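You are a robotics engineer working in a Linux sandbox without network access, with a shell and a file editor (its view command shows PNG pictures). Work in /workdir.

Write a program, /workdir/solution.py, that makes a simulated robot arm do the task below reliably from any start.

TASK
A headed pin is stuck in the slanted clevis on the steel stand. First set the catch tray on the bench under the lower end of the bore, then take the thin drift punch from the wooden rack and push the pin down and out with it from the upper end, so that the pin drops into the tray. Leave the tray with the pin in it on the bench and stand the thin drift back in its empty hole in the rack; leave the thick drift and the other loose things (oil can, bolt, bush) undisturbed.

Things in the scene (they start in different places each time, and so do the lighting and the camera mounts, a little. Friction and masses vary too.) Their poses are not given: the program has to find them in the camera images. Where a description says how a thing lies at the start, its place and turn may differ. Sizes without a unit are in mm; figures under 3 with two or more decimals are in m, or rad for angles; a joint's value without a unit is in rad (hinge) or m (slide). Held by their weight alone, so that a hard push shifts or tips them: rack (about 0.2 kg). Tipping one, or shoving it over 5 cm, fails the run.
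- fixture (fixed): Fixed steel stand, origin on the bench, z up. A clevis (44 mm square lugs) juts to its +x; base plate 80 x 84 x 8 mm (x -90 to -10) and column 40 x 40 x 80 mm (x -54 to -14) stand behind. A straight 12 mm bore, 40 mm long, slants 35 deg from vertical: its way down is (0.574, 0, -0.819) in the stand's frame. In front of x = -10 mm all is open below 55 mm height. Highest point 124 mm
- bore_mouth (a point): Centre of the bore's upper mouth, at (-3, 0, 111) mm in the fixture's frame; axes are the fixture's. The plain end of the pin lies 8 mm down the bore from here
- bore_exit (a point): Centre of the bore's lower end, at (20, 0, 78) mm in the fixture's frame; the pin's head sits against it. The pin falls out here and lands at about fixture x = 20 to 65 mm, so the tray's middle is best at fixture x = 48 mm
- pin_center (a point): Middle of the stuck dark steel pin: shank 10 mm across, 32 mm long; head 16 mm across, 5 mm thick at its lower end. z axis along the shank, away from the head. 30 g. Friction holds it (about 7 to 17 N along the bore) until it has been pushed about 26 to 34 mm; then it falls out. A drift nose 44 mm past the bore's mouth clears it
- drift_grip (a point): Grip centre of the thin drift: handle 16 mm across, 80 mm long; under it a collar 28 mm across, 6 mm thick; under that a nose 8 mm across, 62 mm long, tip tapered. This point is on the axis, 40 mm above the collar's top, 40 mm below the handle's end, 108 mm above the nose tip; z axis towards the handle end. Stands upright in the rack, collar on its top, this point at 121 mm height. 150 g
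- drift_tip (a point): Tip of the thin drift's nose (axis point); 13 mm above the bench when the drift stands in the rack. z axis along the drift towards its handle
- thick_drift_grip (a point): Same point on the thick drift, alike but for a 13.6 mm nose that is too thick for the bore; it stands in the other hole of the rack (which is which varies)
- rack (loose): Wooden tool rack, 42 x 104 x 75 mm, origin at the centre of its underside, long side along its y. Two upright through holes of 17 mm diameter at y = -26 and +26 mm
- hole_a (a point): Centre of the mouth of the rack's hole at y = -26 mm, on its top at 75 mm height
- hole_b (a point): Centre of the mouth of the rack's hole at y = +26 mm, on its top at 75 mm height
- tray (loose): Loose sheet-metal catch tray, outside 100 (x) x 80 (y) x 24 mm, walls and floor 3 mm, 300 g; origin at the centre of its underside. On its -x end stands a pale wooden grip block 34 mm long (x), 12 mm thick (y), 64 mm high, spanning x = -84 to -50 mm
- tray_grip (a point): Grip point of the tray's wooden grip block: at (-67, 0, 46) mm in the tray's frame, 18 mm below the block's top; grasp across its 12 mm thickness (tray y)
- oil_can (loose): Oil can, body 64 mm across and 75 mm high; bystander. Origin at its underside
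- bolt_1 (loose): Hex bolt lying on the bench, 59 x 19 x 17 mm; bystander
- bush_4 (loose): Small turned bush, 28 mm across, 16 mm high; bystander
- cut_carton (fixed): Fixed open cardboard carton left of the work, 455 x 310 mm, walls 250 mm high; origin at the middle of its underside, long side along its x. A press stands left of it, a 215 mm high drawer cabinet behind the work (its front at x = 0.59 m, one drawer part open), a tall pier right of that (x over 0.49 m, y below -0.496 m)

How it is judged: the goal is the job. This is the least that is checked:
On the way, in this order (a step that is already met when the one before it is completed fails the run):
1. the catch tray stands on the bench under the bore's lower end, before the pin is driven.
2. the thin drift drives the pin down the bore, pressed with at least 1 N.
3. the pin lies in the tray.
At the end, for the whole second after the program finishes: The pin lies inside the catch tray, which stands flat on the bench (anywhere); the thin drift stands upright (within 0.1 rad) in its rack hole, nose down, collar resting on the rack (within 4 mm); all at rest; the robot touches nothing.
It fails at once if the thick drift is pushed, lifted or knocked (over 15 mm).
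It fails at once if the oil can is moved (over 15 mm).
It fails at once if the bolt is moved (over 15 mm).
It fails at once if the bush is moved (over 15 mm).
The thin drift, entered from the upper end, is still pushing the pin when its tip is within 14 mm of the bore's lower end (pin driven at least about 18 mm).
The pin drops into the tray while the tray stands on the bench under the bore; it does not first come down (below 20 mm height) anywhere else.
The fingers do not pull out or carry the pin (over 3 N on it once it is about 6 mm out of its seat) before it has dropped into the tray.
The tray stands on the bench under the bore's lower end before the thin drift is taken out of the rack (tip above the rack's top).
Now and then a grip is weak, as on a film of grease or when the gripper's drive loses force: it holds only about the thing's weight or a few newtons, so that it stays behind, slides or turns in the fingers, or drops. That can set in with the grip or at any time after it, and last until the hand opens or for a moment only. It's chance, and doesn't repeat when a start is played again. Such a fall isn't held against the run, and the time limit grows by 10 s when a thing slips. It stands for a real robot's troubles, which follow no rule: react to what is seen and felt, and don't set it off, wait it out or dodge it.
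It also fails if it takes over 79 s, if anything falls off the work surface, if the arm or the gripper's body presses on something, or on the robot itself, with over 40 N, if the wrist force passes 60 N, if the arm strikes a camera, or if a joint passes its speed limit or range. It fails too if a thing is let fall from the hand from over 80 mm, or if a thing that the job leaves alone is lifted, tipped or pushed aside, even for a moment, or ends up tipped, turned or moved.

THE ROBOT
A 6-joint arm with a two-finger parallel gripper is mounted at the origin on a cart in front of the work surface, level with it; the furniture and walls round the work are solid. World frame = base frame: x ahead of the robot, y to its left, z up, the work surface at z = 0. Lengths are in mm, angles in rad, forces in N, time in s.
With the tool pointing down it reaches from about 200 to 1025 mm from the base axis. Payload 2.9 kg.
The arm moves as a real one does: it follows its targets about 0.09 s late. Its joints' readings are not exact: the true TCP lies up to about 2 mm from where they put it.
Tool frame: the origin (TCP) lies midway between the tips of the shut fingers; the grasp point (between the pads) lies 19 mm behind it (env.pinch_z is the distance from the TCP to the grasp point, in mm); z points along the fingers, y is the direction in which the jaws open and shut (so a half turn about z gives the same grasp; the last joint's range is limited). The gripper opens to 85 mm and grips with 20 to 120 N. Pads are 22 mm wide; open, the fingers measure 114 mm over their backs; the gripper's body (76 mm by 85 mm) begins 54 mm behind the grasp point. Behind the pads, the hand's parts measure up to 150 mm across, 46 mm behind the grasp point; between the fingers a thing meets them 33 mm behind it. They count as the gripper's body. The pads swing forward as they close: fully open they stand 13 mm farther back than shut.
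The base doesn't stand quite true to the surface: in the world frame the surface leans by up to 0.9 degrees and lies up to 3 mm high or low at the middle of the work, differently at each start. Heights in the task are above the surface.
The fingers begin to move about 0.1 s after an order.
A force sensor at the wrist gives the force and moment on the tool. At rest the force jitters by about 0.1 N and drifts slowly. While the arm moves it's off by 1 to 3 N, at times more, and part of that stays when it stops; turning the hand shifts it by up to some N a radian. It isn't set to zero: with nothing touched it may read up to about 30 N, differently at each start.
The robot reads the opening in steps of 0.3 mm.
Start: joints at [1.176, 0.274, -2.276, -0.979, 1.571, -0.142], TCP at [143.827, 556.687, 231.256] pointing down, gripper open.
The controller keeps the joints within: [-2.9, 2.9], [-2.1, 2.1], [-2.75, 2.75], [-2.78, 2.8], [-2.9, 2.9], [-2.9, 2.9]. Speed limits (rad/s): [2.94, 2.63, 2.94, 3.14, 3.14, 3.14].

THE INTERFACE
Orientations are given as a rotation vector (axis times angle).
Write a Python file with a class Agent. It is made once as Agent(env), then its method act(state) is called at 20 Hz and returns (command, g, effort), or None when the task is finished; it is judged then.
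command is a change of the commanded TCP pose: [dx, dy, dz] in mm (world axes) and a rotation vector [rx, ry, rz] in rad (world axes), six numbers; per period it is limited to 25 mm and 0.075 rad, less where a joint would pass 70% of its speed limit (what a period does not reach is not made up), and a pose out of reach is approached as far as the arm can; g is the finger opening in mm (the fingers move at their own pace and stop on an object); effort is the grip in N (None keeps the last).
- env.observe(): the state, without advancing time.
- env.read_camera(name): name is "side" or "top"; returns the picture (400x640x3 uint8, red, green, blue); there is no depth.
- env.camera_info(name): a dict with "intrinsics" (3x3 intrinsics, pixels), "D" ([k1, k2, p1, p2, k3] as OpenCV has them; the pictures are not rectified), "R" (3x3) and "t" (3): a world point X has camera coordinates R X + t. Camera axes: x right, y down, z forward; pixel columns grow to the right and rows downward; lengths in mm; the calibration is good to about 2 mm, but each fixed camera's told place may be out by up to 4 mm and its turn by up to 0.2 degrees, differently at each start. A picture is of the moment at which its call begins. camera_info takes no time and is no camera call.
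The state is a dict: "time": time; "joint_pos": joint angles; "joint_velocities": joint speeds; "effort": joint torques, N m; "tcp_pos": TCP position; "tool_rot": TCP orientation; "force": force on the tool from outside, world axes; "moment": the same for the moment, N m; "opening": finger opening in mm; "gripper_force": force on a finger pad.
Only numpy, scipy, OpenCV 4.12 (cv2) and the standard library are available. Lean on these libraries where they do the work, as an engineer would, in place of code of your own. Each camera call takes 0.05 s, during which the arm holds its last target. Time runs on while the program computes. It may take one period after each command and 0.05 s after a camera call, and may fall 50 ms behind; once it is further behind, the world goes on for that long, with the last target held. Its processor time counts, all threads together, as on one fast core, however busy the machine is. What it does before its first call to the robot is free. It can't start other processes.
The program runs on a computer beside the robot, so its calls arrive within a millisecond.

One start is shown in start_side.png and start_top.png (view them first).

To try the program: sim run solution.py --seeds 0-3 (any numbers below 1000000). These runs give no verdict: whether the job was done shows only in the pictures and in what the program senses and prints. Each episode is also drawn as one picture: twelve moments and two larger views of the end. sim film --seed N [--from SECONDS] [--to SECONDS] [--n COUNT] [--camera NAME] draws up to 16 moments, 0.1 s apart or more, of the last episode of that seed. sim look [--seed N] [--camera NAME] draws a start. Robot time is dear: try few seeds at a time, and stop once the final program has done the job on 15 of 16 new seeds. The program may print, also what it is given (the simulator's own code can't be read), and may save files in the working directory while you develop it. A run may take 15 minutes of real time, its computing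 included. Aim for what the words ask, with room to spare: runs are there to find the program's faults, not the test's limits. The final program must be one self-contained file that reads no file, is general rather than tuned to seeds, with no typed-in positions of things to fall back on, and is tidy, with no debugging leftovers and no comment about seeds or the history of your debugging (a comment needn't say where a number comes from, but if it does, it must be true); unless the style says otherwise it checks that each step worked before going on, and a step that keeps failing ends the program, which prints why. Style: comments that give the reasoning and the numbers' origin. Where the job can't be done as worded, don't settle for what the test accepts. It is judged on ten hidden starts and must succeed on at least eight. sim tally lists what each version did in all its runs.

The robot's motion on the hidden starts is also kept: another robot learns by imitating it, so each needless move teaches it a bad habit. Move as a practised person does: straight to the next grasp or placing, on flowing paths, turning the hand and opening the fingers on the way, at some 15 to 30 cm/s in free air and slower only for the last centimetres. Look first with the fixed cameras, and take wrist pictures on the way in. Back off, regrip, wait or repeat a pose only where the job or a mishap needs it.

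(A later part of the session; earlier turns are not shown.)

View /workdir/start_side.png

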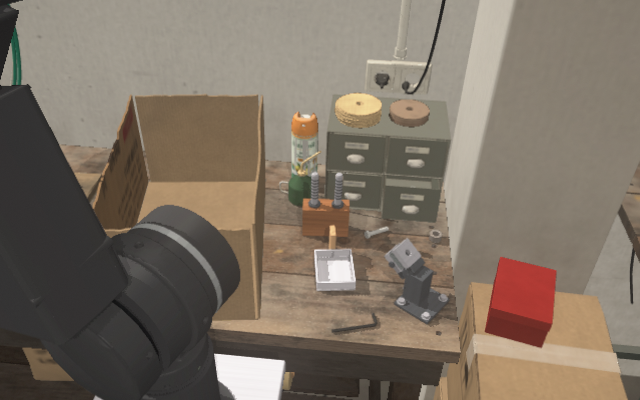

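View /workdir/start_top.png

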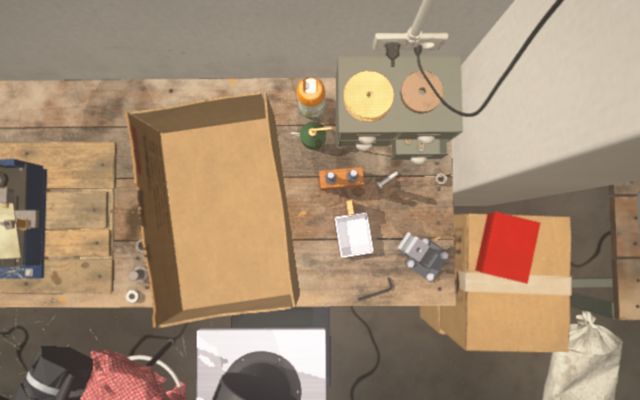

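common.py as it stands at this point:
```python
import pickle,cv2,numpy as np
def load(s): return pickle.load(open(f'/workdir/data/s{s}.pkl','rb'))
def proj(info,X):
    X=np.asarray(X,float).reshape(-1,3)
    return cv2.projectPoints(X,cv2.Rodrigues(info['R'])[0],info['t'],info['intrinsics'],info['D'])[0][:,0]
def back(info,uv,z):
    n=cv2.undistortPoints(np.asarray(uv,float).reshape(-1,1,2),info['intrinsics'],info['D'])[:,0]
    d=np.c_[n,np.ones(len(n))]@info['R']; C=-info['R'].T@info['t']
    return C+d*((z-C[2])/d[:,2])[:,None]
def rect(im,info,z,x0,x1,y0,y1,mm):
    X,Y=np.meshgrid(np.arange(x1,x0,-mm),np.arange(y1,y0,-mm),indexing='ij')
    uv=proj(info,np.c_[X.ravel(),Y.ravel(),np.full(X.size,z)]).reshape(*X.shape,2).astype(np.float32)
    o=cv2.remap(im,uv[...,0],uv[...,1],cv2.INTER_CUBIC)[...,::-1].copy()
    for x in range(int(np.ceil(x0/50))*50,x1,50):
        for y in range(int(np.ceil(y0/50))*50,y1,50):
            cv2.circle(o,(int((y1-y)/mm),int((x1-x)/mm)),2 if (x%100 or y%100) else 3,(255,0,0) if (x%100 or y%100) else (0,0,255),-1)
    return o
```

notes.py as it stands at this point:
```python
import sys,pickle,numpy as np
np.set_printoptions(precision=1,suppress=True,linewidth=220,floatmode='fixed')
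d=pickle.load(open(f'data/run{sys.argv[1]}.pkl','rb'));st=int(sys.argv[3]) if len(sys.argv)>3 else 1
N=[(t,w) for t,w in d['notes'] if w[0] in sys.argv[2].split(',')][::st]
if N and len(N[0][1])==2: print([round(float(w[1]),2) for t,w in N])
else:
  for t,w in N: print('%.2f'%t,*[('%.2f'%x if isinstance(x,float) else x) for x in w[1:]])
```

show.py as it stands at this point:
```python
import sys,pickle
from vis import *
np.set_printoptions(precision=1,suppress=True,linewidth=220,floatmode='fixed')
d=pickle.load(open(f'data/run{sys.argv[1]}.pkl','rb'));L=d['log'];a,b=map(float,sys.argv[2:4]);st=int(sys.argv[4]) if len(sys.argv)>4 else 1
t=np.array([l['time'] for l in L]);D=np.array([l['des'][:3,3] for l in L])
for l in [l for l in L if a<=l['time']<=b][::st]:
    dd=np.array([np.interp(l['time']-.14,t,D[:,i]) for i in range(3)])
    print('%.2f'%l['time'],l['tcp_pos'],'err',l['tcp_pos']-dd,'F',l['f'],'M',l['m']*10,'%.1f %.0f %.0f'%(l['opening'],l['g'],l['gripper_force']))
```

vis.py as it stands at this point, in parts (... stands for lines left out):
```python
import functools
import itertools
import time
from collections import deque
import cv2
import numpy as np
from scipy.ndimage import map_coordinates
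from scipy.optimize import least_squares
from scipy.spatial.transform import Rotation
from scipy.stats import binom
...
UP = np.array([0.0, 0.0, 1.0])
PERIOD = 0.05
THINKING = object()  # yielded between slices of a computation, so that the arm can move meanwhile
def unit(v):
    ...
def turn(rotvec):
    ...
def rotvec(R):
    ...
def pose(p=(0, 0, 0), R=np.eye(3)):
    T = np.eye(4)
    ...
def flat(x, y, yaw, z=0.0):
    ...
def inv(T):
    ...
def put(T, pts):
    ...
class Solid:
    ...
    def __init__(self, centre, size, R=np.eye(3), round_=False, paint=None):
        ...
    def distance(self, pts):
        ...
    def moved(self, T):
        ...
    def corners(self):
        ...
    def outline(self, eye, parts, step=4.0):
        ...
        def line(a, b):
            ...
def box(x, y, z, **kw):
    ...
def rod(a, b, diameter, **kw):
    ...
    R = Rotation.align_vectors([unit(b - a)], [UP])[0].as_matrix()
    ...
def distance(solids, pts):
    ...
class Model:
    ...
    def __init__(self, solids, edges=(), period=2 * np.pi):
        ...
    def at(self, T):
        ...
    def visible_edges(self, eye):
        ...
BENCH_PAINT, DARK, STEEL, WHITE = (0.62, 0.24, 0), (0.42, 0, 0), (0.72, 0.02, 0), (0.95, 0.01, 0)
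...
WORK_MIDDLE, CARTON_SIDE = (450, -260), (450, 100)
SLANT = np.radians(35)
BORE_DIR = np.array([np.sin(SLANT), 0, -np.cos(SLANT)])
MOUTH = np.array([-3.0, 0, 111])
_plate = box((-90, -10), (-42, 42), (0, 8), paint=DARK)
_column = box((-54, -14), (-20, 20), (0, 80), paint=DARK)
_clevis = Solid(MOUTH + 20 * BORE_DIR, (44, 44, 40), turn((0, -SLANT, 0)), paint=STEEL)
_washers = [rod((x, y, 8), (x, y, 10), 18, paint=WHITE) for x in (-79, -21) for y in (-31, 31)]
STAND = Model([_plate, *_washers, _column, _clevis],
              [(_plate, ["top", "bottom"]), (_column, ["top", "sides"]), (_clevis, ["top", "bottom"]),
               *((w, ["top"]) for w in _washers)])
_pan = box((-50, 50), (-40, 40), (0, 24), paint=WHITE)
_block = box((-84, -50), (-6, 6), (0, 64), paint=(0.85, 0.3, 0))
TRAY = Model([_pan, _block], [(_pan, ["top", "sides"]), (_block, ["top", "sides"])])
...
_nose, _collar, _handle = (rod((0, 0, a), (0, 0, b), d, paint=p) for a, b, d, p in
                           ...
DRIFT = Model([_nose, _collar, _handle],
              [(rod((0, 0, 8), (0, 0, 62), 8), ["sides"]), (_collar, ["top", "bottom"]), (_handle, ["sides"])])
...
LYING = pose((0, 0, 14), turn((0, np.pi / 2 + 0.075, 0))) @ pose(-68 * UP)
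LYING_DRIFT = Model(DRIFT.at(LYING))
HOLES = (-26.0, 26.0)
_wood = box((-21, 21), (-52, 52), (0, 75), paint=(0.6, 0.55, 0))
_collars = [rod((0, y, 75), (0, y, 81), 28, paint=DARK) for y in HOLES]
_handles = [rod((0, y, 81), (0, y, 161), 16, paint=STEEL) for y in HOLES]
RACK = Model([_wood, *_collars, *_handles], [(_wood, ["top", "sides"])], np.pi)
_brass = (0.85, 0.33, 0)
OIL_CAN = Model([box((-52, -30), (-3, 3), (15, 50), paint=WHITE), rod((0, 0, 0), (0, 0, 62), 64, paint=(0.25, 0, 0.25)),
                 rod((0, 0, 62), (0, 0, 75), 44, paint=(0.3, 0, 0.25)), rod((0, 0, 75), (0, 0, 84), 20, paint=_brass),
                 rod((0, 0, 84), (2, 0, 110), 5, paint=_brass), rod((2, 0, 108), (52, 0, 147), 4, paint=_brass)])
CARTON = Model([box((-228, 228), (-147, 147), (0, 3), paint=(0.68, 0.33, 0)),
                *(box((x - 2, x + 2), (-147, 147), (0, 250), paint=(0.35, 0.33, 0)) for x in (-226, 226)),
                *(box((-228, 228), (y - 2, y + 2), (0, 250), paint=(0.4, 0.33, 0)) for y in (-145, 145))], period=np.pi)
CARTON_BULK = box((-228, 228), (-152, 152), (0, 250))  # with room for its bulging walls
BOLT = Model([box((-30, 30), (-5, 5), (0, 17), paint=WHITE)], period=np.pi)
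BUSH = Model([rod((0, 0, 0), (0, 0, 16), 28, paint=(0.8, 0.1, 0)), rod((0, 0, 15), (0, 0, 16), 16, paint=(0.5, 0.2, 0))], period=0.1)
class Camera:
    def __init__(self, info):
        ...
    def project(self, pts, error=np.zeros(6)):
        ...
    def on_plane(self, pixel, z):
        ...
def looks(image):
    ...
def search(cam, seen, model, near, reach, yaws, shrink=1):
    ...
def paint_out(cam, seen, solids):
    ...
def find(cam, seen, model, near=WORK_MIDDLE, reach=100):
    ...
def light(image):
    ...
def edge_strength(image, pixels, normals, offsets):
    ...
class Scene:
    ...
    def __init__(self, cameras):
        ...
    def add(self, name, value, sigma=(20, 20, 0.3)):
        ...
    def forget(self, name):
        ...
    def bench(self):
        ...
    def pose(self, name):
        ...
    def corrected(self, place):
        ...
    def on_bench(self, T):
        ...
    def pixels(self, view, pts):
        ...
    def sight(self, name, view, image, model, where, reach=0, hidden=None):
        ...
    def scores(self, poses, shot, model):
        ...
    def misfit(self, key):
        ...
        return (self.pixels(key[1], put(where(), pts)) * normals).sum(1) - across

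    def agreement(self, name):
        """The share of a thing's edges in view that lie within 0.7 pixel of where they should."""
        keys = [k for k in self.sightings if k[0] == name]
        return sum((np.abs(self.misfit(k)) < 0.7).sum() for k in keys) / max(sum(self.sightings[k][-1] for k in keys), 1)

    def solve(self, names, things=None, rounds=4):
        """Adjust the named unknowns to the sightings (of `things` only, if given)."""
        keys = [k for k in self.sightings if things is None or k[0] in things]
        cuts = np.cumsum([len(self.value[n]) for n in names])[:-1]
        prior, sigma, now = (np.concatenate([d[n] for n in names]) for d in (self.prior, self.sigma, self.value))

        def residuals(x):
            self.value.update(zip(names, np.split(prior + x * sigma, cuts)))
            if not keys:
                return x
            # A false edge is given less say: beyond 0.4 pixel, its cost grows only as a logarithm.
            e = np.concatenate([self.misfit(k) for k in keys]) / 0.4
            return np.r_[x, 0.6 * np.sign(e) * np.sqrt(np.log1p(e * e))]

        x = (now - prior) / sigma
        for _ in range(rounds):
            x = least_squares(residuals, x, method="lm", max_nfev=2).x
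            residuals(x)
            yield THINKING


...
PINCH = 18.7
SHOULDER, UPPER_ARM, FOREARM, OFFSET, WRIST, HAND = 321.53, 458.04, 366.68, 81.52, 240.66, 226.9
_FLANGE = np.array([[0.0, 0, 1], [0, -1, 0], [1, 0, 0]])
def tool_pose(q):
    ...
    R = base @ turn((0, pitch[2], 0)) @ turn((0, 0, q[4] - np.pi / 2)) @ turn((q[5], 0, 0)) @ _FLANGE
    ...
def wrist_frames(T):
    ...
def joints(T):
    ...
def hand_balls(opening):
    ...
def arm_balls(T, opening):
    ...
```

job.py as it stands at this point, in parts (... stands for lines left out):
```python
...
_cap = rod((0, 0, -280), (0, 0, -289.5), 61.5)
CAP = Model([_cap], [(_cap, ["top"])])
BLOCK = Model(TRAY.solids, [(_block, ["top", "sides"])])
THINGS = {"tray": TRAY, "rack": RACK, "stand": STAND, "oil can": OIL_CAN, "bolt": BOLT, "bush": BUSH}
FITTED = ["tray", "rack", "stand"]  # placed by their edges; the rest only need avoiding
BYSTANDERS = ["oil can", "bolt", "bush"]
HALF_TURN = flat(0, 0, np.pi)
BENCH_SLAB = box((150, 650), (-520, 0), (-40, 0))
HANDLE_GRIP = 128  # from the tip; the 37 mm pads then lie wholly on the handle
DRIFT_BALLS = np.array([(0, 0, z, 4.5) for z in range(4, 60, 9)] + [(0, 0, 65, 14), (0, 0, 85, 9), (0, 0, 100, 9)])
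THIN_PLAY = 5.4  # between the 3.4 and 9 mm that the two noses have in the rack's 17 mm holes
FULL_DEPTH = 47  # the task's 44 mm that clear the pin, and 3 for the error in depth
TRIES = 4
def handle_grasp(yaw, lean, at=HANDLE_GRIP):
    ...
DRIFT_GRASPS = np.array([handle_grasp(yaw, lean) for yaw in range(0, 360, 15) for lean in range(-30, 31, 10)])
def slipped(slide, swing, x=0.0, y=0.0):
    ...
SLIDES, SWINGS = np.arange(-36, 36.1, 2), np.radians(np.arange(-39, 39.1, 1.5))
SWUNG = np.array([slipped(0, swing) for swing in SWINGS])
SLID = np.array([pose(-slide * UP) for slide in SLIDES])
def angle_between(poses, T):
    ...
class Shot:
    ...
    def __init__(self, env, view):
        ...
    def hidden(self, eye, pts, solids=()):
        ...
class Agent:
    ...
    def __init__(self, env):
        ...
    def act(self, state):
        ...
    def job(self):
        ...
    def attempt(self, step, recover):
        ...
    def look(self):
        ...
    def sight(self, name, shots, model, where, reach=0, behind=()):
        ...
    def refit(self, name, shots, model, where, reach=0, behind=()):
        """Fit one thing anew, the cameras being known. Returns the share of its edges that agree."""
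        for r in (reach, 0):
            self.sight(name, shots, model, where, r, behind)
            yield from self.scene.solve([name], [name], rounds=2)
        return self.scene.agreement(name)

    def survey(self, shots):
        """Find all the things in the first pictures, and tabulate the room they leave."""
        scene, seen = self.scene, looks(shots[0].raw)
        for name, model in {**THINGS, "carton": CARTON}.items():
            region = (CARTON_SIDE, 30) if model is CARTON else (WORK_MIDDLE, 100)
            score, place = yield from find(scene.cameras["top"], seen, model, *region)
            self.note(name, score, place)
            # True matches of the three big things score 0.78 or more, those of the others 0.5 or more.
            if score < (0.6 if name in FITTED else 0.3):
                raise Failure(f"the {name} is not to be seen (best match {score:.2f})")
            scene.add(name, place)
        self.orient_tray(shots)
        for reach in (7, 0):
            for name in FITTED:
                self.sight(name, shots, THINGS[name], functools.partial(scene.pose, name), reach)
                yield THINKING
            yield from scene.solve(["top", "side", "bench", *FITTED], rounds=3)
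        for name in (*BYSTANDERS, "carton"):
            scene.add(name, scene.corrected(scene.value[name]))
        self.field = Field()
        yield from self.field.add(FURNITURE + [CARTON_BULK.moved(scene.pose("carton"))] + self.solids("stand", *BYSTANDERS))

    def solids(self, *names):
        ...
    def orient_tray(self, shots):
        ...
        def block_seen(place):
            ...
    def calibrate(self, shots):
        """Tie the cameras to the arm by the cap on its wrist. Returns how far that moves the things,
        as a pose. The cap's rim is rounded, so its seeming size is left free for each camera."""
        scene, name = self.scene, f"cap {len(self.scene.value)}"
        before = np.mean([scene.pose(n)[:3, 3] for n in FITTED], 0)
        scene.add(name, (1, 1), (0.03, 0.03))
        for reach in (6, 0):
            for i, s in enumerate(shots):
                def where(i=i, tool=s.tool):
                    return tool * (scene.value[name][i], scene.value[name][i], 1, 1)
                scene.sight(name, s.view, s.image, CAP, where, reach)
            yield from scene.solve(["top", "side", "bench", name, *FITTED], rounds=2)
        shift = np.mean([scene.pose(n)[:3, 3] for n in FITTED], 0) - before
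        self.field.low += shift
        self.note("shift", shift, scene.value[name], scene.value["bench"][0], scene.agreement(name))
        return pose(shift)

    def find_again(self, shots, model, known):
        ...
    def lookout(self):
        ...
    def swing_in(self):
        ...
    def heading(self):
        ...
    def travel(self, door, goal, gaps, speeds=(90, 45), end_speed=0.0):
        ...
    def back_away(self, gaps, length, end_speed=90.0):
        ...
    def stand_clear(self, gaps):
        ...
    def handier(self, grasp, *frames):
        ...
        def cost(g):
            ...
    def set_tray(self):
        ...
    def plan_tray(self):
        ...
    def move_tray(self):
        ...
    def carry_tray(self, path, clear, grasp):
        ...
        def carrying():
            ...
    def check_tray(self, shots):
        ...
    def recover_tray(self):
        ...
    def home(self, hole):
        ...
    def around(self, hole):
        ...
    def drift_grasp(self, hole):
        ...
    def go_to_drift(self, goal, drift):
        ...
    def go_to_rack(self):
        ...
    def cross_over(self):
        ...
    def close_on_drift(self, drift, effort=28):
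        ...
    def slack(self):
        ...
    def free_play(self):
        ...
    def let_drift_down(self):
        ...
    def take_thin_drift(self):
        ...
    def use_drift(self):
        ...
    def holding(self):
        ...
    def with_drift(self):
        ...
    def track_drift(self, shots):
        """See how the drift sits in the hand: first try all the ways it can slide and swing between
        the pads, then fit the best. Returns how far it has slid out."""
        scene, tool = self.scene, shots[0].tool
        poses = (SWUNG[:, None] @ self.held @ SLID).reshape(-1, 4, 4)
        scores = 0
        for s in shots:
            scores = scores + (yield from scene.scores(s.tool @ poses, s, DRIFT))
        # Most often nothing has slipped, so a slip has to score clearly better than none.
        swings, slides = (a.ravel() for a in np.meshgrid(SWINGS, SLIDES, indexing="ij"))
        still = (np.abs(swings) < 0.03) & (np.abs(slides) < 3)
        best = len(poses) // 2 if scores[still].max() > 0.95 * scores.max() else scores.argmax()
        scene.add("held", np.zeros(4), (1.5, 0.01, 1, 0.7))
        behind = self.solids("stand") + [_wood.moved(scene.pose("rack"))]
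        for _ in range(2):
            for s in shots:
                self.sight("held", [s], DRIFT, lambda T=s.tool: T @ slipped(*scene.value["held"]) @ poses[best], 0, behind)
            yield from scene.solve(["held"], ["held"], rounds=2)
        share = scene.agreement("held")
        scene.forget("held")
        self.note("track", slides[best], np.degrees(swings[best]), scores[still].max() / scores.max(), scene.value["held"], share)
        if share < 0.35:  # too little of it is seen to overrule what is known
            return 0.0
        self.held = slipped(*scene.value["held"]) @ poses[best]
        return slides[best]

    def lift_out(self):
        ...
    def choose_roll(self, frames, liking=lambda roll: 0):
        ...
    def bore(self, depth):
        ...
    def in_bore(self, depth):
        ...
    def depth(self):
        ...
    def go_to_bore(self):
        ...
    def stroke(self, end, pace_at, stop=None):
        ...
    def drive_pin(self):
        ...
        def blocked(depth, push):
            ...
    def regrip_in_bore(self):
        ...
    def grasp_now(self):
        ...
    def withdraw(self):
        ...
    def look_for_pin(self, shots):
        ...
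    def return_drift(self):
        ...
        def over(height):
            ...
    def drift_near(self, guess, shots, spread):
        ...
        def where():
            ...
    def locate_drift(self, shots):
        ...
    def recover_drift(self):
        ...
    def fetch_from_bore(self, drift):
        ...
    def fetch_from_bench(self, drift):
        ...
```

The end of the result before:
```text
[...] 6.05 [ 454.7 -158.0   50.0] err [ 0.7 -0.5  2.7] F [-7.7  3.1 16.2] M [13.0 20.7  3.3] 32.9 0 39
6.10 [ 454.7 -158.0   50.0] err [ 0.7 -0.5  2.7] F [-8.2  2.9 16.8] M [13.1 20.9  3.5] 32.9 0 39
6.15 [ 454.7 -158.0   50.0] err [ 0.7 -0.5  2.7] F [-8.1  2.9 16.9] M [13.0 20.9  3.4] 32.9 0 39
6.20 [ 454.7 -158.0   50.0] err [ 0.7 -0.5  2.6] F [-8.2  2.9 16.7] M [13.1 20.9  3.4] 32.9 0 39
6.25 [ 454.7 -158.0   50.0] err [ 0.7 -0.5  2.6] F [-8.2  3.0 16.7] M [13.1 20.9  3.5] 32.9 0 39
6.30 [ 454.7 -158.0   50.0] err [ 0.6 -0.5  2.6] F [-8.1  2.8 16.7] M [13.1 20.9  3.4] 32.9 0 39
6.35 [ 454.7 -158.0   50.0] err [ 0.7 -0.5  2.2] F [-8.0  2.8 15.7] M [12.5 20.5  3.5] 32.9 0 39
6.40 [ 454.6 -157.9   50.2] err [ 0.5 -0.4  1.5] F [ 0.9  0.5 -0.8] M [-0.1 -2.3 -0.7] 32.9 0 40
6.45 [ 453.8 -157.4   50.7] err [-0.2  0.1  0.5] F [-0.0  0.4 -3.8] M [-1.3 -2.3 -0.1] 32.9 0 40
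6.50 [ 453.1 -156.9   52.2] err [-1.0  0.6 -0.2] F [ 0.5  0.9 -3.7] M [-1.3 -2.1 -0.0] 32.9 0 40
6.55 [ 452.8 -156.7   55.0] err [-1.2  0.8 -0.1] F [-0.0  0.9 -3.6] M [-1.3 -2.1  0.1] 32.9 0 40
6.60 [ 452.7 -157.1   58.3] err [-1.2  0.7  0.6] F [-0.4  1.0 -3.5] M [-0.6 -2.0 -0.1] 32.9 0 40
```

```bash
cd /workdir; cat t10.py; ls data/look_9_*; python3 -c "
import pickle,numpy as np
np.set_printoptions(precision=3,suppress=True)
for s in (9,22,28,13,3,7):
  v=pickle.load(open(f'data/run{s}.pkl','rb'))['value']; print(s,v['top']*[1,1,1,1e3,1e3,1e3],v['side']*[1,1,1,1e3,1e3,1e3],v['bench'],[v[k] for k in v if 'cap' in k])
"
```

```text
from common import *
import glob,sys
exec(open('vis.py').read()+open('plan.py').read()+open('arm.py').read()+open('job.py').read())
o=[]
for s in (9,22,28):
    fs=sorted(glob.glob(f'data/look_{s}_*'));v=pickle.load(open(fs[3],'rb'))['value']
    for f in fs[1:3]:
      d=pickle.load(open(f,'rb'));S=Scene({c:Camera(d['info'][c]) for c in d['info']});S.value.update(v)
      t,c,im,T,*_=d['shots'][1]
      u=S.pixels(c,put(T,(0,0,-270))).astype(int)-32
      im=cv2.resize((255*(cv2.getRectSubPix(im,(64,64),tuple(u+31.5))[...,::-1]/255)**.6).astype(np.uint8),None,fx=4,fy=4,interpolation=cv2.INTER_CUBIC)
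      for z in (-289.5,-250):
        for p in S.pixels(c,put(T,[(31*np.cos(a),31*np.sin(a),z) for a in np.arange(0,6.28,.2)])): im[tuple(np.int32(np.clip((p-u+.5)*4,0,255))[::-1])]=(0,0,255)
      o.append(im)
cv2.imwrite('pics/a.png',np.hstack(o))
data/look_9_00.00.pkl
data/look_9_04.70.pkl
data/look_9_10.05.pkl
data/look_9_15.60.pkl
data/look_9_20.15.pkl
data/look_9_21.50.pkl
data/look_9_27.50.pkl
9 [-4.776  0.469  0.285  1.475 -1.973  2.598] [ 1.513 -1.02   1.839 -0.47  -1.78  -3.235] [8.391 0.005 0.005] [array([1.011, 0.998]), array([0.951, 1.009])]
22 [ 0.582  0.785 -2.595  0.756  0.47   0.716] [ 1.903  0.493 -1.4   -0.414 -0.139 -0.158] [-1.705 -0.002  0.01 ] [array([1.001, 1.033]), array([0.966, 1.022])]
28 [-0.592 -1.917 -1.82   0.649 -1.843 -0.806] [ 1.49  -2.344  0.83  -0.051 -0.92  -0.019] [ 2.152 -0.    -0.007] [array([0.985, 1.015]), array([0.978, 1.012])]
13 [-1.55  -0.205 -1.883  1.545 -0.022 -0.37 ] [ 0.751  0.286  0.028  0.234 -0.175  0.675] [-1.545  0.005  0.011] [array([0.99 , 1.032]), array([0.995, 1.027]), array([0.99 , 1.018]), array([0.976, 1.019])]
3 [-1.116  3.228 -2.605  1.183  0.092 -0.54 ] [ 0.182 -0.635 -0.867  1.273  1.359 -0.502] [-3.452  0.007 -0.008] [array([1.024, 1.026]), array([1.005, 1.042])]
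7 [-0.802  0.881 -1.136  1.028 -0.546  0.021] [ 1.536 -2.04  -1.22   0.803 -0.663 -0.226] [-2.124  0.01  -0.008] [array([1.018, 1.02 ]), array([0.977, 1.021])]
```

```bash
cd /workdir; cat > t11.py <<'E'
from common import *
import glob,sys
exec(open('vis.py').read()+open('plan.py').read()+open('arm.py').read()+open('job.py').read())
s=int(sys.argv[1])
fs=sorted(glob.glob(f'data/look_{s}_*'));v=pickle.load(open(fs[3],'rb'))['value'];v0=pickle.load(open(fs[1],'rb'))['value']
np.set_printoptions(precision=3,suppress=True)
print({k:v0[k] for k in ('top','side','bench')})
rows=[]
for f,val in ((fs[0],v0),(fs[2],v)):
  d=pickle.load(open(f,'rb'));S=Scene({c:Camera(d['info'][c]) for c in d['info']});S.value.update(val);o=[]
  for t,c,im,T,*_ in d['shots']:
    u=S.pixels(c,(450,-270,120)).astype(int)-(95,95)
    im=cv2.resize((255*(cv2.getRectSubPix(im,(190,190),tuple(u+94.5))[...,::-1]/255)**.7).astype(np.uint8),None,fx=4,fy=4,interpolation=cv2.INTER_CUBIC)
    L=[(THINGS[n],S.pose(n)) for n in FITTED]+[(DRIFT,S.pose('rack')@pose((0,h,13))) for h in HOLES]+[(CAP,T)]
    for M,P in L:
      pts,_=M.visible_edges(put(inv(P),S.cameras[c].eye))
      for p in S.pixels(c,put(P,pts)): cv2.circle(im,tuple(map(int,(p-u+.5)*4)),1,(0,0,255),-1)
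    o.append(im)
  rows.append(np.hstack(o))
cv2.imwrite('pics/a.png',np.vstack(rows))
E
python3 t11.py 9
```

View /workdir/pics/a.png

```text
{'top': array([-0.928, -0.828, -1.806, -0.   ,  0.   ,  0.001]), 'side': array([ 0.939,  0.829,  0.722, -0.   , -0.001,  0.   ]), 'bench': array([1.846, 0.006, 0.006])}
```

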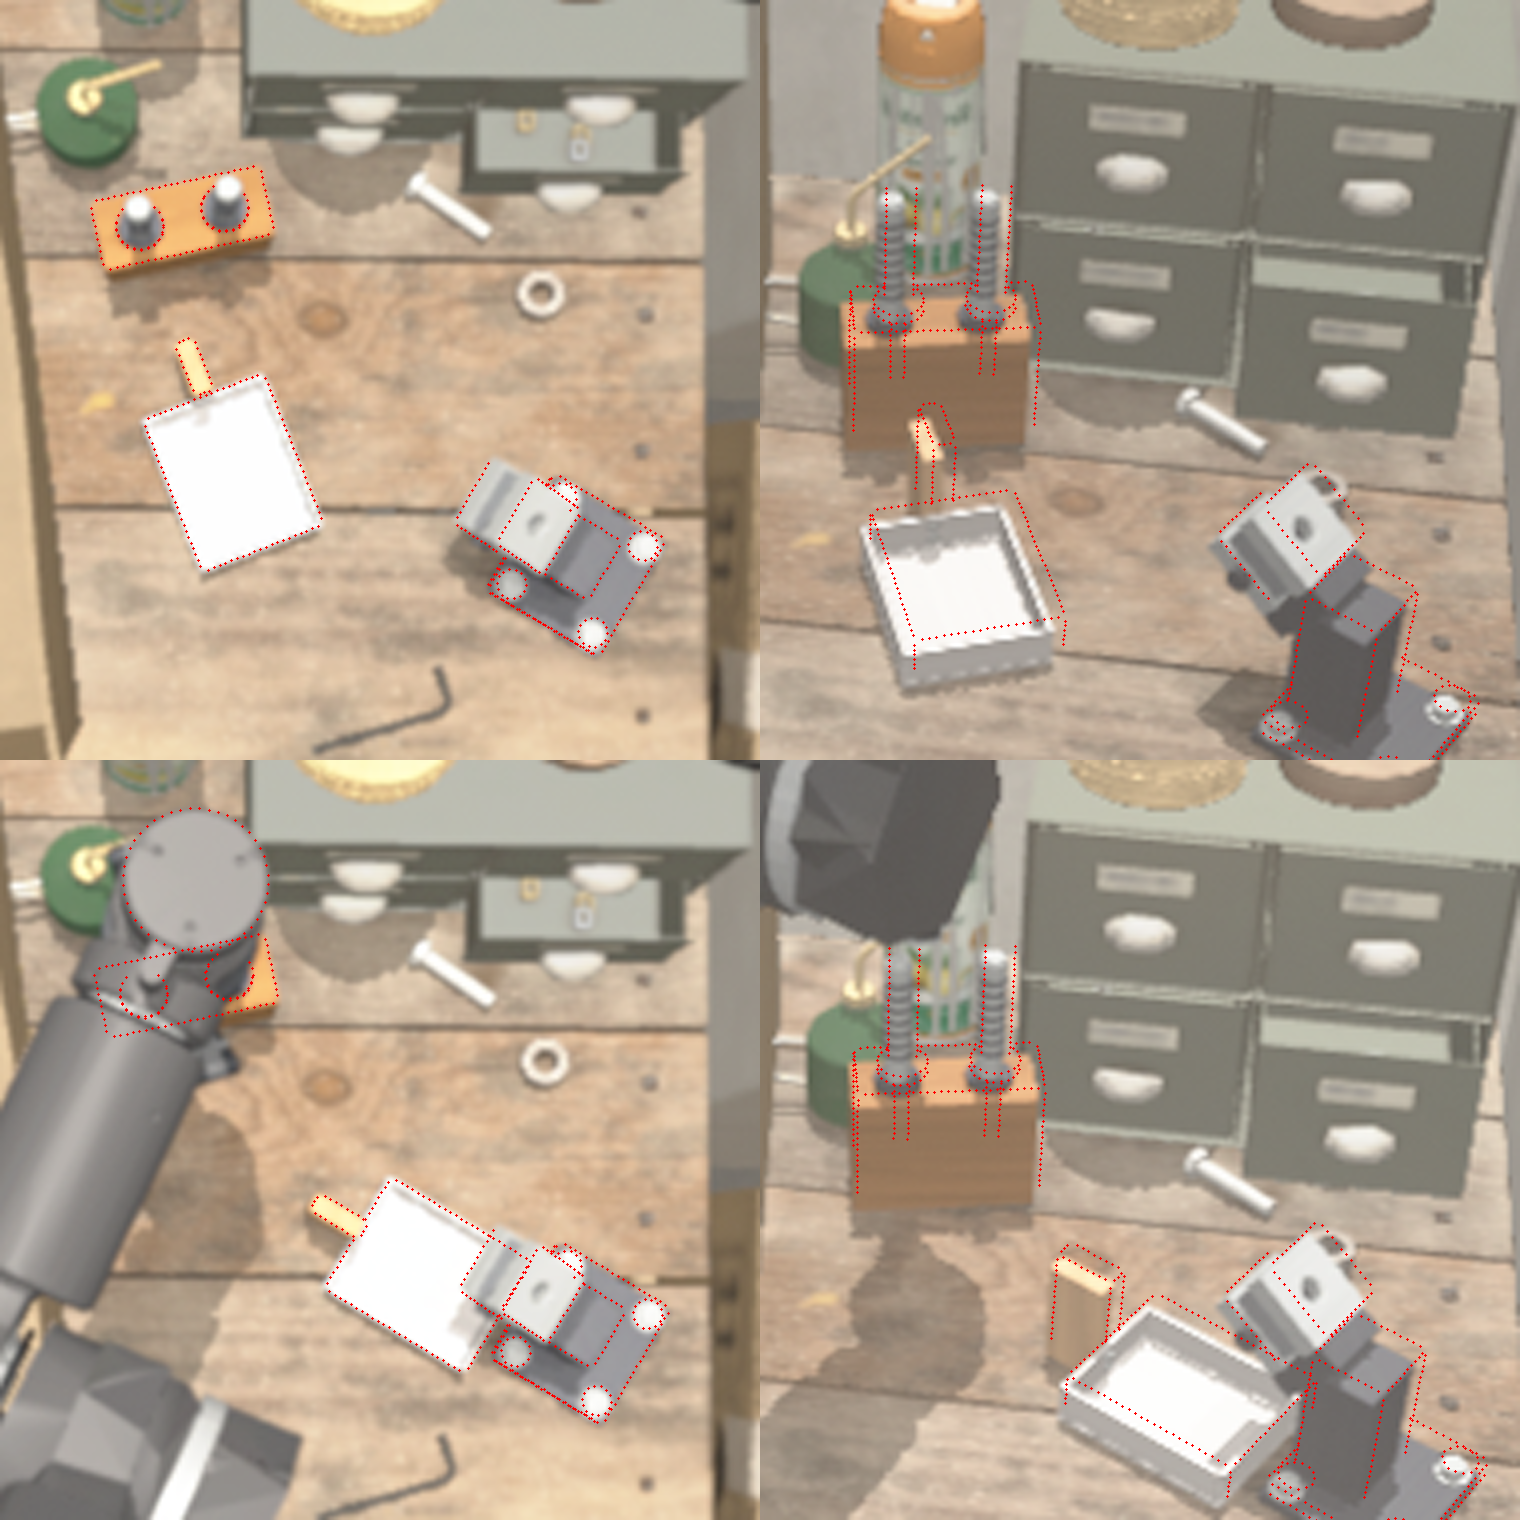

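```bash
cd /workdir; cat common.py; cat > t12.py <<'E'
from common import *
import sys
exec(open('vis.py').read()+open('plan.py').read()+open('arm.py').read()+open('job.py').read())
np.set_printoptions(precision=1,suppress=True,linewidth=200)
class Env:
    def __init__(s,d): s.d=d
    def observe(s):
        q=np.array([1.176, 0.274, -2.276, -0.979, 1.571, -0.142]);T=tool_pose(q)
        return dict(tcp_pos=T[:3,3],tool_rot=rotvec(T[:3,:3]),opening=85,joint_pos=q)
    def read_camera(s,v): return s.d[v]
for s in range(40):
    d=load(s); A=Agent(Env({c:d[c][0] for c in d})); A.note=lambda *a:0
    A.scene=S=Scene({c:Camera(d[c][1]) for c in ('top','side')})
    t=time.process_time()
    for _ in A.survey(A.look()): pass
    t=time.process_time()-t
    ag=[(np.abs(S.misfit((n,v)))<.7).sum()/S.sightings[n,v][-1] for v in ('top','side') for n in FITTED]
    p=put(S.pose('rack'),(0,0,0)); p0=p.copy();p0[2]=0
    print(s,np.round(np.array(ag)*100).astype(int),S.value['bench']*(1,57,57),S.pixels('side',p)-S.cameras['side'].project(p0),'%.2f'%t)
E
python3 - <<'E'
import pickle
d=pickle.load(open('/workdir/data/s9.pkl','rb'));print(type(d),[(k,type(v)) for k,v in d.items()] if isinstance(d,dict) else [type(x) for x in d])
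E
```

```text
import pickle,cv2,numpy as np
def load(s): return pickle.load(open(f'/workdir/data/s{s}.pkl','rb'))
def proj(info,X):
    X=np.asarray(X,float).reshape(-1,3)
    return cv2.projectPoints(X,cv2.Rodrigues(info['R'])[0],info['t'],info['intrinsics'],info['D'])[0][:,0]
def back(info,uv,z):
    n=cv2.undistortPoints(np.asarray(uv,float).reshape(-1,1,2),info['intrinsics'],info['D'])[:,0]
    d=np.c_[n,np.ones(len(n))]@info['R']; C=-info['R'].T@info['t']
    return C+d*((z-C[2])/d[:,2])[:,None]
def rect(im,info,z,x0,x1,y0,y1,mm):
    X,Y=np.meshgrid(np.arange(x1,x0,-mm),np.arange(y1,y0,-mm),indexing='ij')
    uv=proj(info,np.c_[X.ravel(),Y.ravel(),np.full(X.size,z)]).reshape(*X.shape,2).astype(np.float32)
    o=cv2.remap(im,uv[...,0],uv[...,1],cv2.INTER_CUBIC)[...,::-1].copy()
    for x in range(int(np.ceil(x0/50))*50,x1,50):
        for y in range(int(np.ceil(y0/50))*50,y1,50):
            cv2.circle(o,(int((y1-y)/mm),int((x1-x)/mm)),2 if (x%100 or y%100) else 3,(255,0,0) if (x%100 or y%100) else (0,0,255),-1)
    return o
<class 'dict'> [('state', <class 'dict'>), ('pinch', <class 'float'>), ('side', <class 'list'>), ('side_info', <class 'dict'>), ('top', <class 'list'>), ('top_info', <class 'dict'>)]
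```

```bash
cd /workdir; sed -i "s/Env({c:d\[c\]\[0\] for c in d})/Env({c:d[c][0] for c in ('top','side')})/; s/Camera(d\[c\]\[1\])/Camera(d[c+'_info'])/" t12.py; python3 t12.py
```

```text
0 [98 93 63 81 91 75] [0.2 0.5 0.1] [-0.7  2. ] 2.51
1 [98 94 63 32 51 39] [ 0.5 -0.5  0.8] [3.2 1.4] 2.50
2 [100  99  66  87  96  64] [ 0.9  0.7 -0.3] [-1.6 -0.4] 2.71
3 [ 99 100  72  85  83  66] [-0.7  0.3 -0.7] [-0.4  0.4] 2.44
4 [ 98 100  73  92  88  71] [ 3.  -0.   0.5] [ 0.1 -0.3] 2.56
5 [100  90  63  79  84  70] [ 0.6  0.8 -0. ] [-0.5 -0.7] 2.56
6 [99 97 59 86 88 72] [3.4 0.2 0.4] [-0.4 -1.8] 2.24
7 [82 93 60 77 79 70] [-1.2  0.6 -0.2] [-0.8 -0.4] 2.26
8 [100  90  70  85  95  70] [ 2.4 -0.1  0.3] [ 1.3 -0.1] 2.33
9 [98 92 64 19 20 40] [1.8 0.4 0.3] [-0.2 -0.1] 2.20
10 [100 100  66  82  92  71] [1.2 0.5 0.5] [-1.2  0.1] 2.35
11 [90 93 69 24 42 32] [-1.7 -0.2  0.1] [-0.4  0.5] 2.56
12 [99 92 62 83 79 65] [ 1.9 -0.3 -0.5] [-0.7 -0.2] 2.37
13 [100  94  65  92  79  71] [0.9 0.2 0.5] [0.1 1.2] 2.37
14 [99 96 64 88 75 69] [ 0.9 -0.2 -0.3] [0.9 0.4] 2.28
15 [ 97 100  60  24  64  35] [ 1.5 -0.1 -0.4] [-0.  -0.1] 2.14
16 [97 96 66 87 75 64] [ 3.8 -0.5  0.2] [-0. -2.] 1.83
17 [ 97 100  70  88  94  67] [ 0.7  0.6 -0. ] [ 0.7 -0.9] 2.25
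18 [98 93 68 90 87 70] [-0.1  0.4 -0.5] [ 0.  -0.9] 2.22
19 [97 97 70 86 91 71] [-0.9  0.5 -0.5] [ 0.4 -0.3] 1.89
20 [100  96  68  89  76  74] [ 2.7 -0.5 -0.4] [-0.4 -1.2] 1.94
21 [83 96 61 24 60 38] [ 1.4 -0.1  0.6] [0.6 0.6] 2.28
22 [100 100  76  85 100  72] [ 1.9 -0.1  0.5] [-0.5  0.8] 1.89
23 [100  99  62  92  88  69] [ 0.9 -0.5 -0.3] [-0.8 -0.1] 1.99
24 [97 93 64 29 35 23] [ 0.5  0.6 -0.2] [-0.5 -0.7] 2.12
25 [100  88  67  88  97  63] [ 0.6 -0.1  0.7] [-0.8 -0.5] 2.40
26 [100  94  71  93  92  68] [-2.6 -0.2  0. ] [0.3 1.2] 2.01
27 [98 83 57 89 59 67] [ 0.3  0.6 -0.5] [ 0.  -0.2] 1.82
28 [97 94 64 90 89 65] [ 2.7  0.1 -0.4] [ 0.4 -0.2] 1.99
29 [97 97 68 83 82 72] [ 0.8 -0.5  0.1] [0.3 0.5] 2.08
30 [99 93 56 85 94 69] [-1.3 -0.3 -0.5] [-1.1 -0.3] 2.25
31 [93 89 64 73 50 66] [-0.   0.3 -0.2] [0.4 1.9] 1.73
32 [100 100  64  88  74  71] [ 2.1  0.2 -0.3] [ 0.8 -0.2] 1.73
33 [98 86 64 90 78 73] [-0.2 -0.1  0.5] [0.  2.3] 2.07
34 [99 99 66 81 85 67] [0.6 0.2 0.3] [-0.7  0.8] 2.23
35 [100  99  64  93  97  76] [1.3 0.3 0. ] [-0.1  1.3] 2.28
36 [ 98 100  65  77  95  68] [ 2.7 -0.1  0.5] [-0.3 -1.3] 1.74
37 [96 97 66 90 96 70] [ 1.5 -0.6  0.1] [ 0.2 -0.6] 2.12
38 [98 99 71 80 81 72] [ 1.7 -0.5 -0.5] [ 1.6 -0.6] 2.42
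39 [97 92 75 88 94 68] [ 1.6  0.6 -0.6] [-0.5 -0.4] 2.71
```

```bash
cd /workdir; python3 - <<'E'
s=open('vis.py').read()
s=s.replace('''            # A false edge is given less say: beyond 0.4 pixel, its cost grows only as a logarithm.
            e = np.concatenate([self.misfit(k) for k in keys]) / 0.4
            return np.r_[x, 0.6 * np.sign(e) * np.sqrt(np.log1p(e * e))]

        x = (now - prior) / sigma
        for _ in range(rounds):
            x = least_squares(residuals, x, method="lm", max_nfev=2).x
            residuals(x)
            yield THINKING
''','''            # A false edge is given less say: beyond the tolerance, its cost grows only as a logarithm.
            e = np.concatenate([self.misfit(k) for k in keys]) / tolerance
            return np.r_[x, 1.5 * tolerance * np.sign(e) * np.sqrt(np.log1p(e * e))]

        x = (now - prior) / sigma
        for tolerance in tolerances:
            x = least_squares(residuals, x, args=(tolerance,), method="lm", max_nfev=2).x
            residuals(x, tolerance)
            yield THINKING
''').replace("def residuals(x):\n            self.value","def residuals(x, tolerance):\n            self.value")
s=s.replace('''    def solve(self, names, things=None, rounds=4):
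        """Adjust the named unknowns to the sightings (of `things` only, if given)."""
''','''    def solve(self, names, things=None, far=False):
        """Adjust the named unknowns to the sightings (of `things` only, if given). If they may be
        `far` off, the tolerance (pixels) starts wide, or all edges would pass for false ones."""
        tolerances = (5, 1.2, 0.4) if far else (0.4, 0.4)
''')
open('vis.py','w').write(s)
s=open('job.py').read()
s=s.replace("solve([name], [name], rounds=2)","solve([name], [name], far=r > 2)").replace("*FITTED], rounds=3)","*FITTED], far=reach > 0)").replace("*FITTED], rounds=2)","*FITTED], far=reach > 0)").replace('["held"], rounds=2)','["held"])')
open('job.py','w').write(s)
E
python3 t12.py
```

```text
0 [97 93 63 87 94 75] [0.2 0.5 0.1] [-0.7  2. ] 2.46
1 [100  96  62  87  82  69] [ 0.1 -0.1  0.6] [1.8 0.5] 2.44
2 [100  99  66  86  96  63] [ 0.8  0.7 -0.3] [-1.6 -0.4] 2.45
3 [ 99 100  72  83  83  66] [-0.6  0.3 -0.7] [-0.4  0.4] 2.35
4 [ 98 100  71  91  89  71] [ 3.  -0.   0.4] [ 0.1 -0.3] 2.35
5 [100  90  63  79  83  70] [ 0.6  0.8 -0. ] [-0.5 -0.7] 2.30
6 [99 99 58 87 88 72] [3.5 0.2 0.4] [-0.4 -1.8] 2.24
7 [80 93 57 79 79 70] [-1.2  0.6 -0.2] [-0.8 -0.4] 2.40
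8 [99 90 70 93 95 75] [ 2.9 -0.   0.3] [ 1.3 -0.2] 2.06
9 [98 92 63 83 80 67] [ 0.1 -0.3  0.5] [-1.5  2.9] 1.60
10 [100 100  65  83  91  71] [1.1 0.5 0.5] [-1.2  0.1] 2.47
11 [89 94 70 97 83 61] [-1.3 -0.3 -0.3] [-0.9 -1.3] 2.57
12 [100  92  62  84  79  66] [ 1.9 -0.3 -0.5] [-0.7 -0.2] 2.36
13 [100  94  65  92  78  71] [0.9 0.2 0.4] [0.1 1.2] 2.53
14 [99 96 64 87 75 69] [ 0.9 -0.2 -0.3] [0.9 0.4] 2.27
15 [99 96 65 73 97 69] [-1.   0.6 -0.2] [0.4 2.2] 2.38
16 [97 96 67 79 83 67] [ 4.  -0.4  0.3] [-0.  -2.1] 2.21
17 [ 97 100  69  90  93  68] [ 0.7  0.6 -0. ] [ 0.7 -0.9] 2.21
18 [98 93 68 89 87 70] [-0.1  0.4 -0.5] [ 0.  -0.9] 1.83
19 [97 97 70 86 91 71] [-0.8  0.5 -0.5] [ 0.4 -0.3] 1.61
20 [100  97  68  89  76  73] [ 2.7 -0.6 -0.4] [-0.4 -1.2] 1.76
21 [ 99 100  58  87  91  67] [ 1.6 -0.2  0.8] [0.6 3.2] 1.90
22 [100 100  76  85 100  73] [ 2.  -0.1  0.5] [-0.5  0.8] 1.50
23 [100  99  62  91  88  69] [ 0.9 -0.6 -0.3] [-0.8 -0.1] 1.47
24 [97 97 65 86 93 69] [ 0.9  0.7 -0.3] [ 1.8 -1. ] 1.72
25 [100  86  66  89  96  62] [ 0.6 -0.1  0.7] [-0.8 -0.5] 1.57
26 [100  94  71  93  91  69] [-2.6 -0.2  0. ] [0.3 1.2] 1.68
27 [98 81 58 89 60 67] [ 0.4  0.6 -0.4] [ 0.  -0.2] 1.54
28 [97 94 64 90 89 65] [ 2.7  0.1 -0.4] [ 0.4 -0.2] 1.46
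29 [97 97 68 82 83 73] [ 0.7 -0.5  0.1] [0.3 0.5] 1.46
30 [98 92 55 86 93 72] [-1.2 -0.3 -0.5] [-1.1 -0.3] 1.57
31 [95 89 65 79 75 69] [ 0.4  0.4 -0.6] [0.6 1.2] 1.49
32 [100 100  64  88  74  71] [ 2.1  0.2 -0.3] [ 0.8 -0.2] 1.36
33 [98 88 64 90 79 73] [-0.2 -0.1  0.5] [0.  2.3] 1.48
34 [99 99 65 81 86 68] [0.6 0.2 0.3] [-0.7  0.8] 1.42
35 [100  99  64  93  97  75] [1.2 0.3 0. ] [-0.1  1.3] 1.37
36 [ 98 100  65  90  95  69] [ 3.1 -0.   0.5] [-0.2 -1.5] 1.42
37 [96 97 66 90 96 70] [ 1.5 -0.6  0.1] [ 0.2 -0.6] 1.54
38 [98 99 72 80 80 72] [ 1.7 -0.5 -0.5] [ 1.6 -0.6] 2.00
39 [97 92 75 87 94 68] [ 1.6  0.6 -0.6] [-0.5 -0.4] 1.92
```

```bash
cd /workdir; for s in 13 9 22 28; do python3 notes.py $s borne; done; python3 show.py 13 13.3 14.5 2
```

```text
[0.26, 1.06, 1.04, 0.96, 0.9, 0.89, 0.97, 1.09, 1.14, 1.16, 0.9, 0.66, 0.49, 1.02, 0.94, 0.84, 0.83, 0.86, 0.96, 1.01, 1.03, 1.01, 0.98, 0.96, 0.97, 1.01, 1.05, 1.03, 1.06, 1.07, 1.15, 1.12, 1.08]
[1.14, 1.07, 1.03, 1.06, 1.1, 1.12, 1.1, 1.09, 1.07, 1.09, 1.15, 1.19, 1.21, 1.24, 1.22, 1.17, 1.05, 0.98, 1.0]
[0.79, 0.7, 0.65, 0.65, 0.65, 0.71, 0.74, 0.82, 0.88, 0.89, 0.86, 0.86, 0.86, 0.82, 0.8, 0.82, 0.85, 0.89, 0.9, 0.97, 0.93, 0.94]
[1.29, 1.24, 1.24, 1.21, 1.18, 1.14, 1.08, 1.07, 1.08, 1.1, 1.13, 1.16, 1.2, 1.17, 1.16, 1.1, 1.06, 1.02]
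13.30 [ 469.0 -169.4   39.4] err [0.7 0.3 2.7] F [-0.7 -4.7  7.7] M [-10.3   4.9   6.2] 15.4 0 36
13.40 [ 469.0 -169.6   39.4] err [0.6 0.0 2.8] F [-0.4  1.5  6.9] M [ 5.8  5.7 -2.0] 11.2 0 45
13.50 [ 469.0 -169.6   39.4] err [0.6 0.0 2.8] F [-0.4  2.0  7.2] M [ 6.6  5.7 -2.2] 11.2 0 45
13.60 [ 469.0 -169.6   39.4] err [0.6 0.0 2.7] F [-0.4  2.0  7.2] M [ 6.5  5.6 -2.3] 11.2 0 45
13.70 [ 468.9 -169.6   39.7] err [0.5 0.1 1.7] F [2.5 0.2 0.8] M [ 2.3 -2.6 -1.5] 11.2 0 44
13.80 [ 467.7 -169.0   42.2] err [-0.7  0.7  0.3] F [-0.4 -0.1 -3.6] M [-0.2 -2.5  0.0] 11.2 0 43
13.90 [ 468.4 -169.4   48.9] err [0.2 0.7 1.8] F [ 0.1  0.3 -2.8] M [ 0.2 -2.6 -0.1] 11.2 0 43
14.00 [ 468.1 -172.5   54.6] err [1.4 0.5 3.7] F [ 0.4  0.7 -2.0] M [ 0.2 -2.7 -0.1] 11.2 0 43
14.10 [ 464.2 -180.2   56.2] err [1.1 0.4 3.2] F [-0.9  0.6 -2.9] M [ 0.4 -2.7 -0.2] 11.2 0 43
14.20 [ 457.4 -192.0   56.3] err [-1.0  0.1  1.4] F [-1.6  1.6 -4.0] M [-0.3 -2.4 -0.1] 11.2 0 43
14.30 [ 451.6 -205.7   56.9] err [-2.4  0.1  0.4] F [-2.8  0.6 -3.7] M [-0.7 -2.3  0.1] 11.2 0 43
14.40 [ 447.7 -219.8   57.7] err [-2.7  0.1  0.1] F [-2.5  2.3 -2.0] M [ 1.8 -1.3 -1.2] 11.0 0 39
14.50 [ 444.8 -233.5   58.1] err [-2.6  0.8 -0.1] F [-4.4 -1.7 -2.6] M [-3.0 -0.6  0.5] 11.0 26 39
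```

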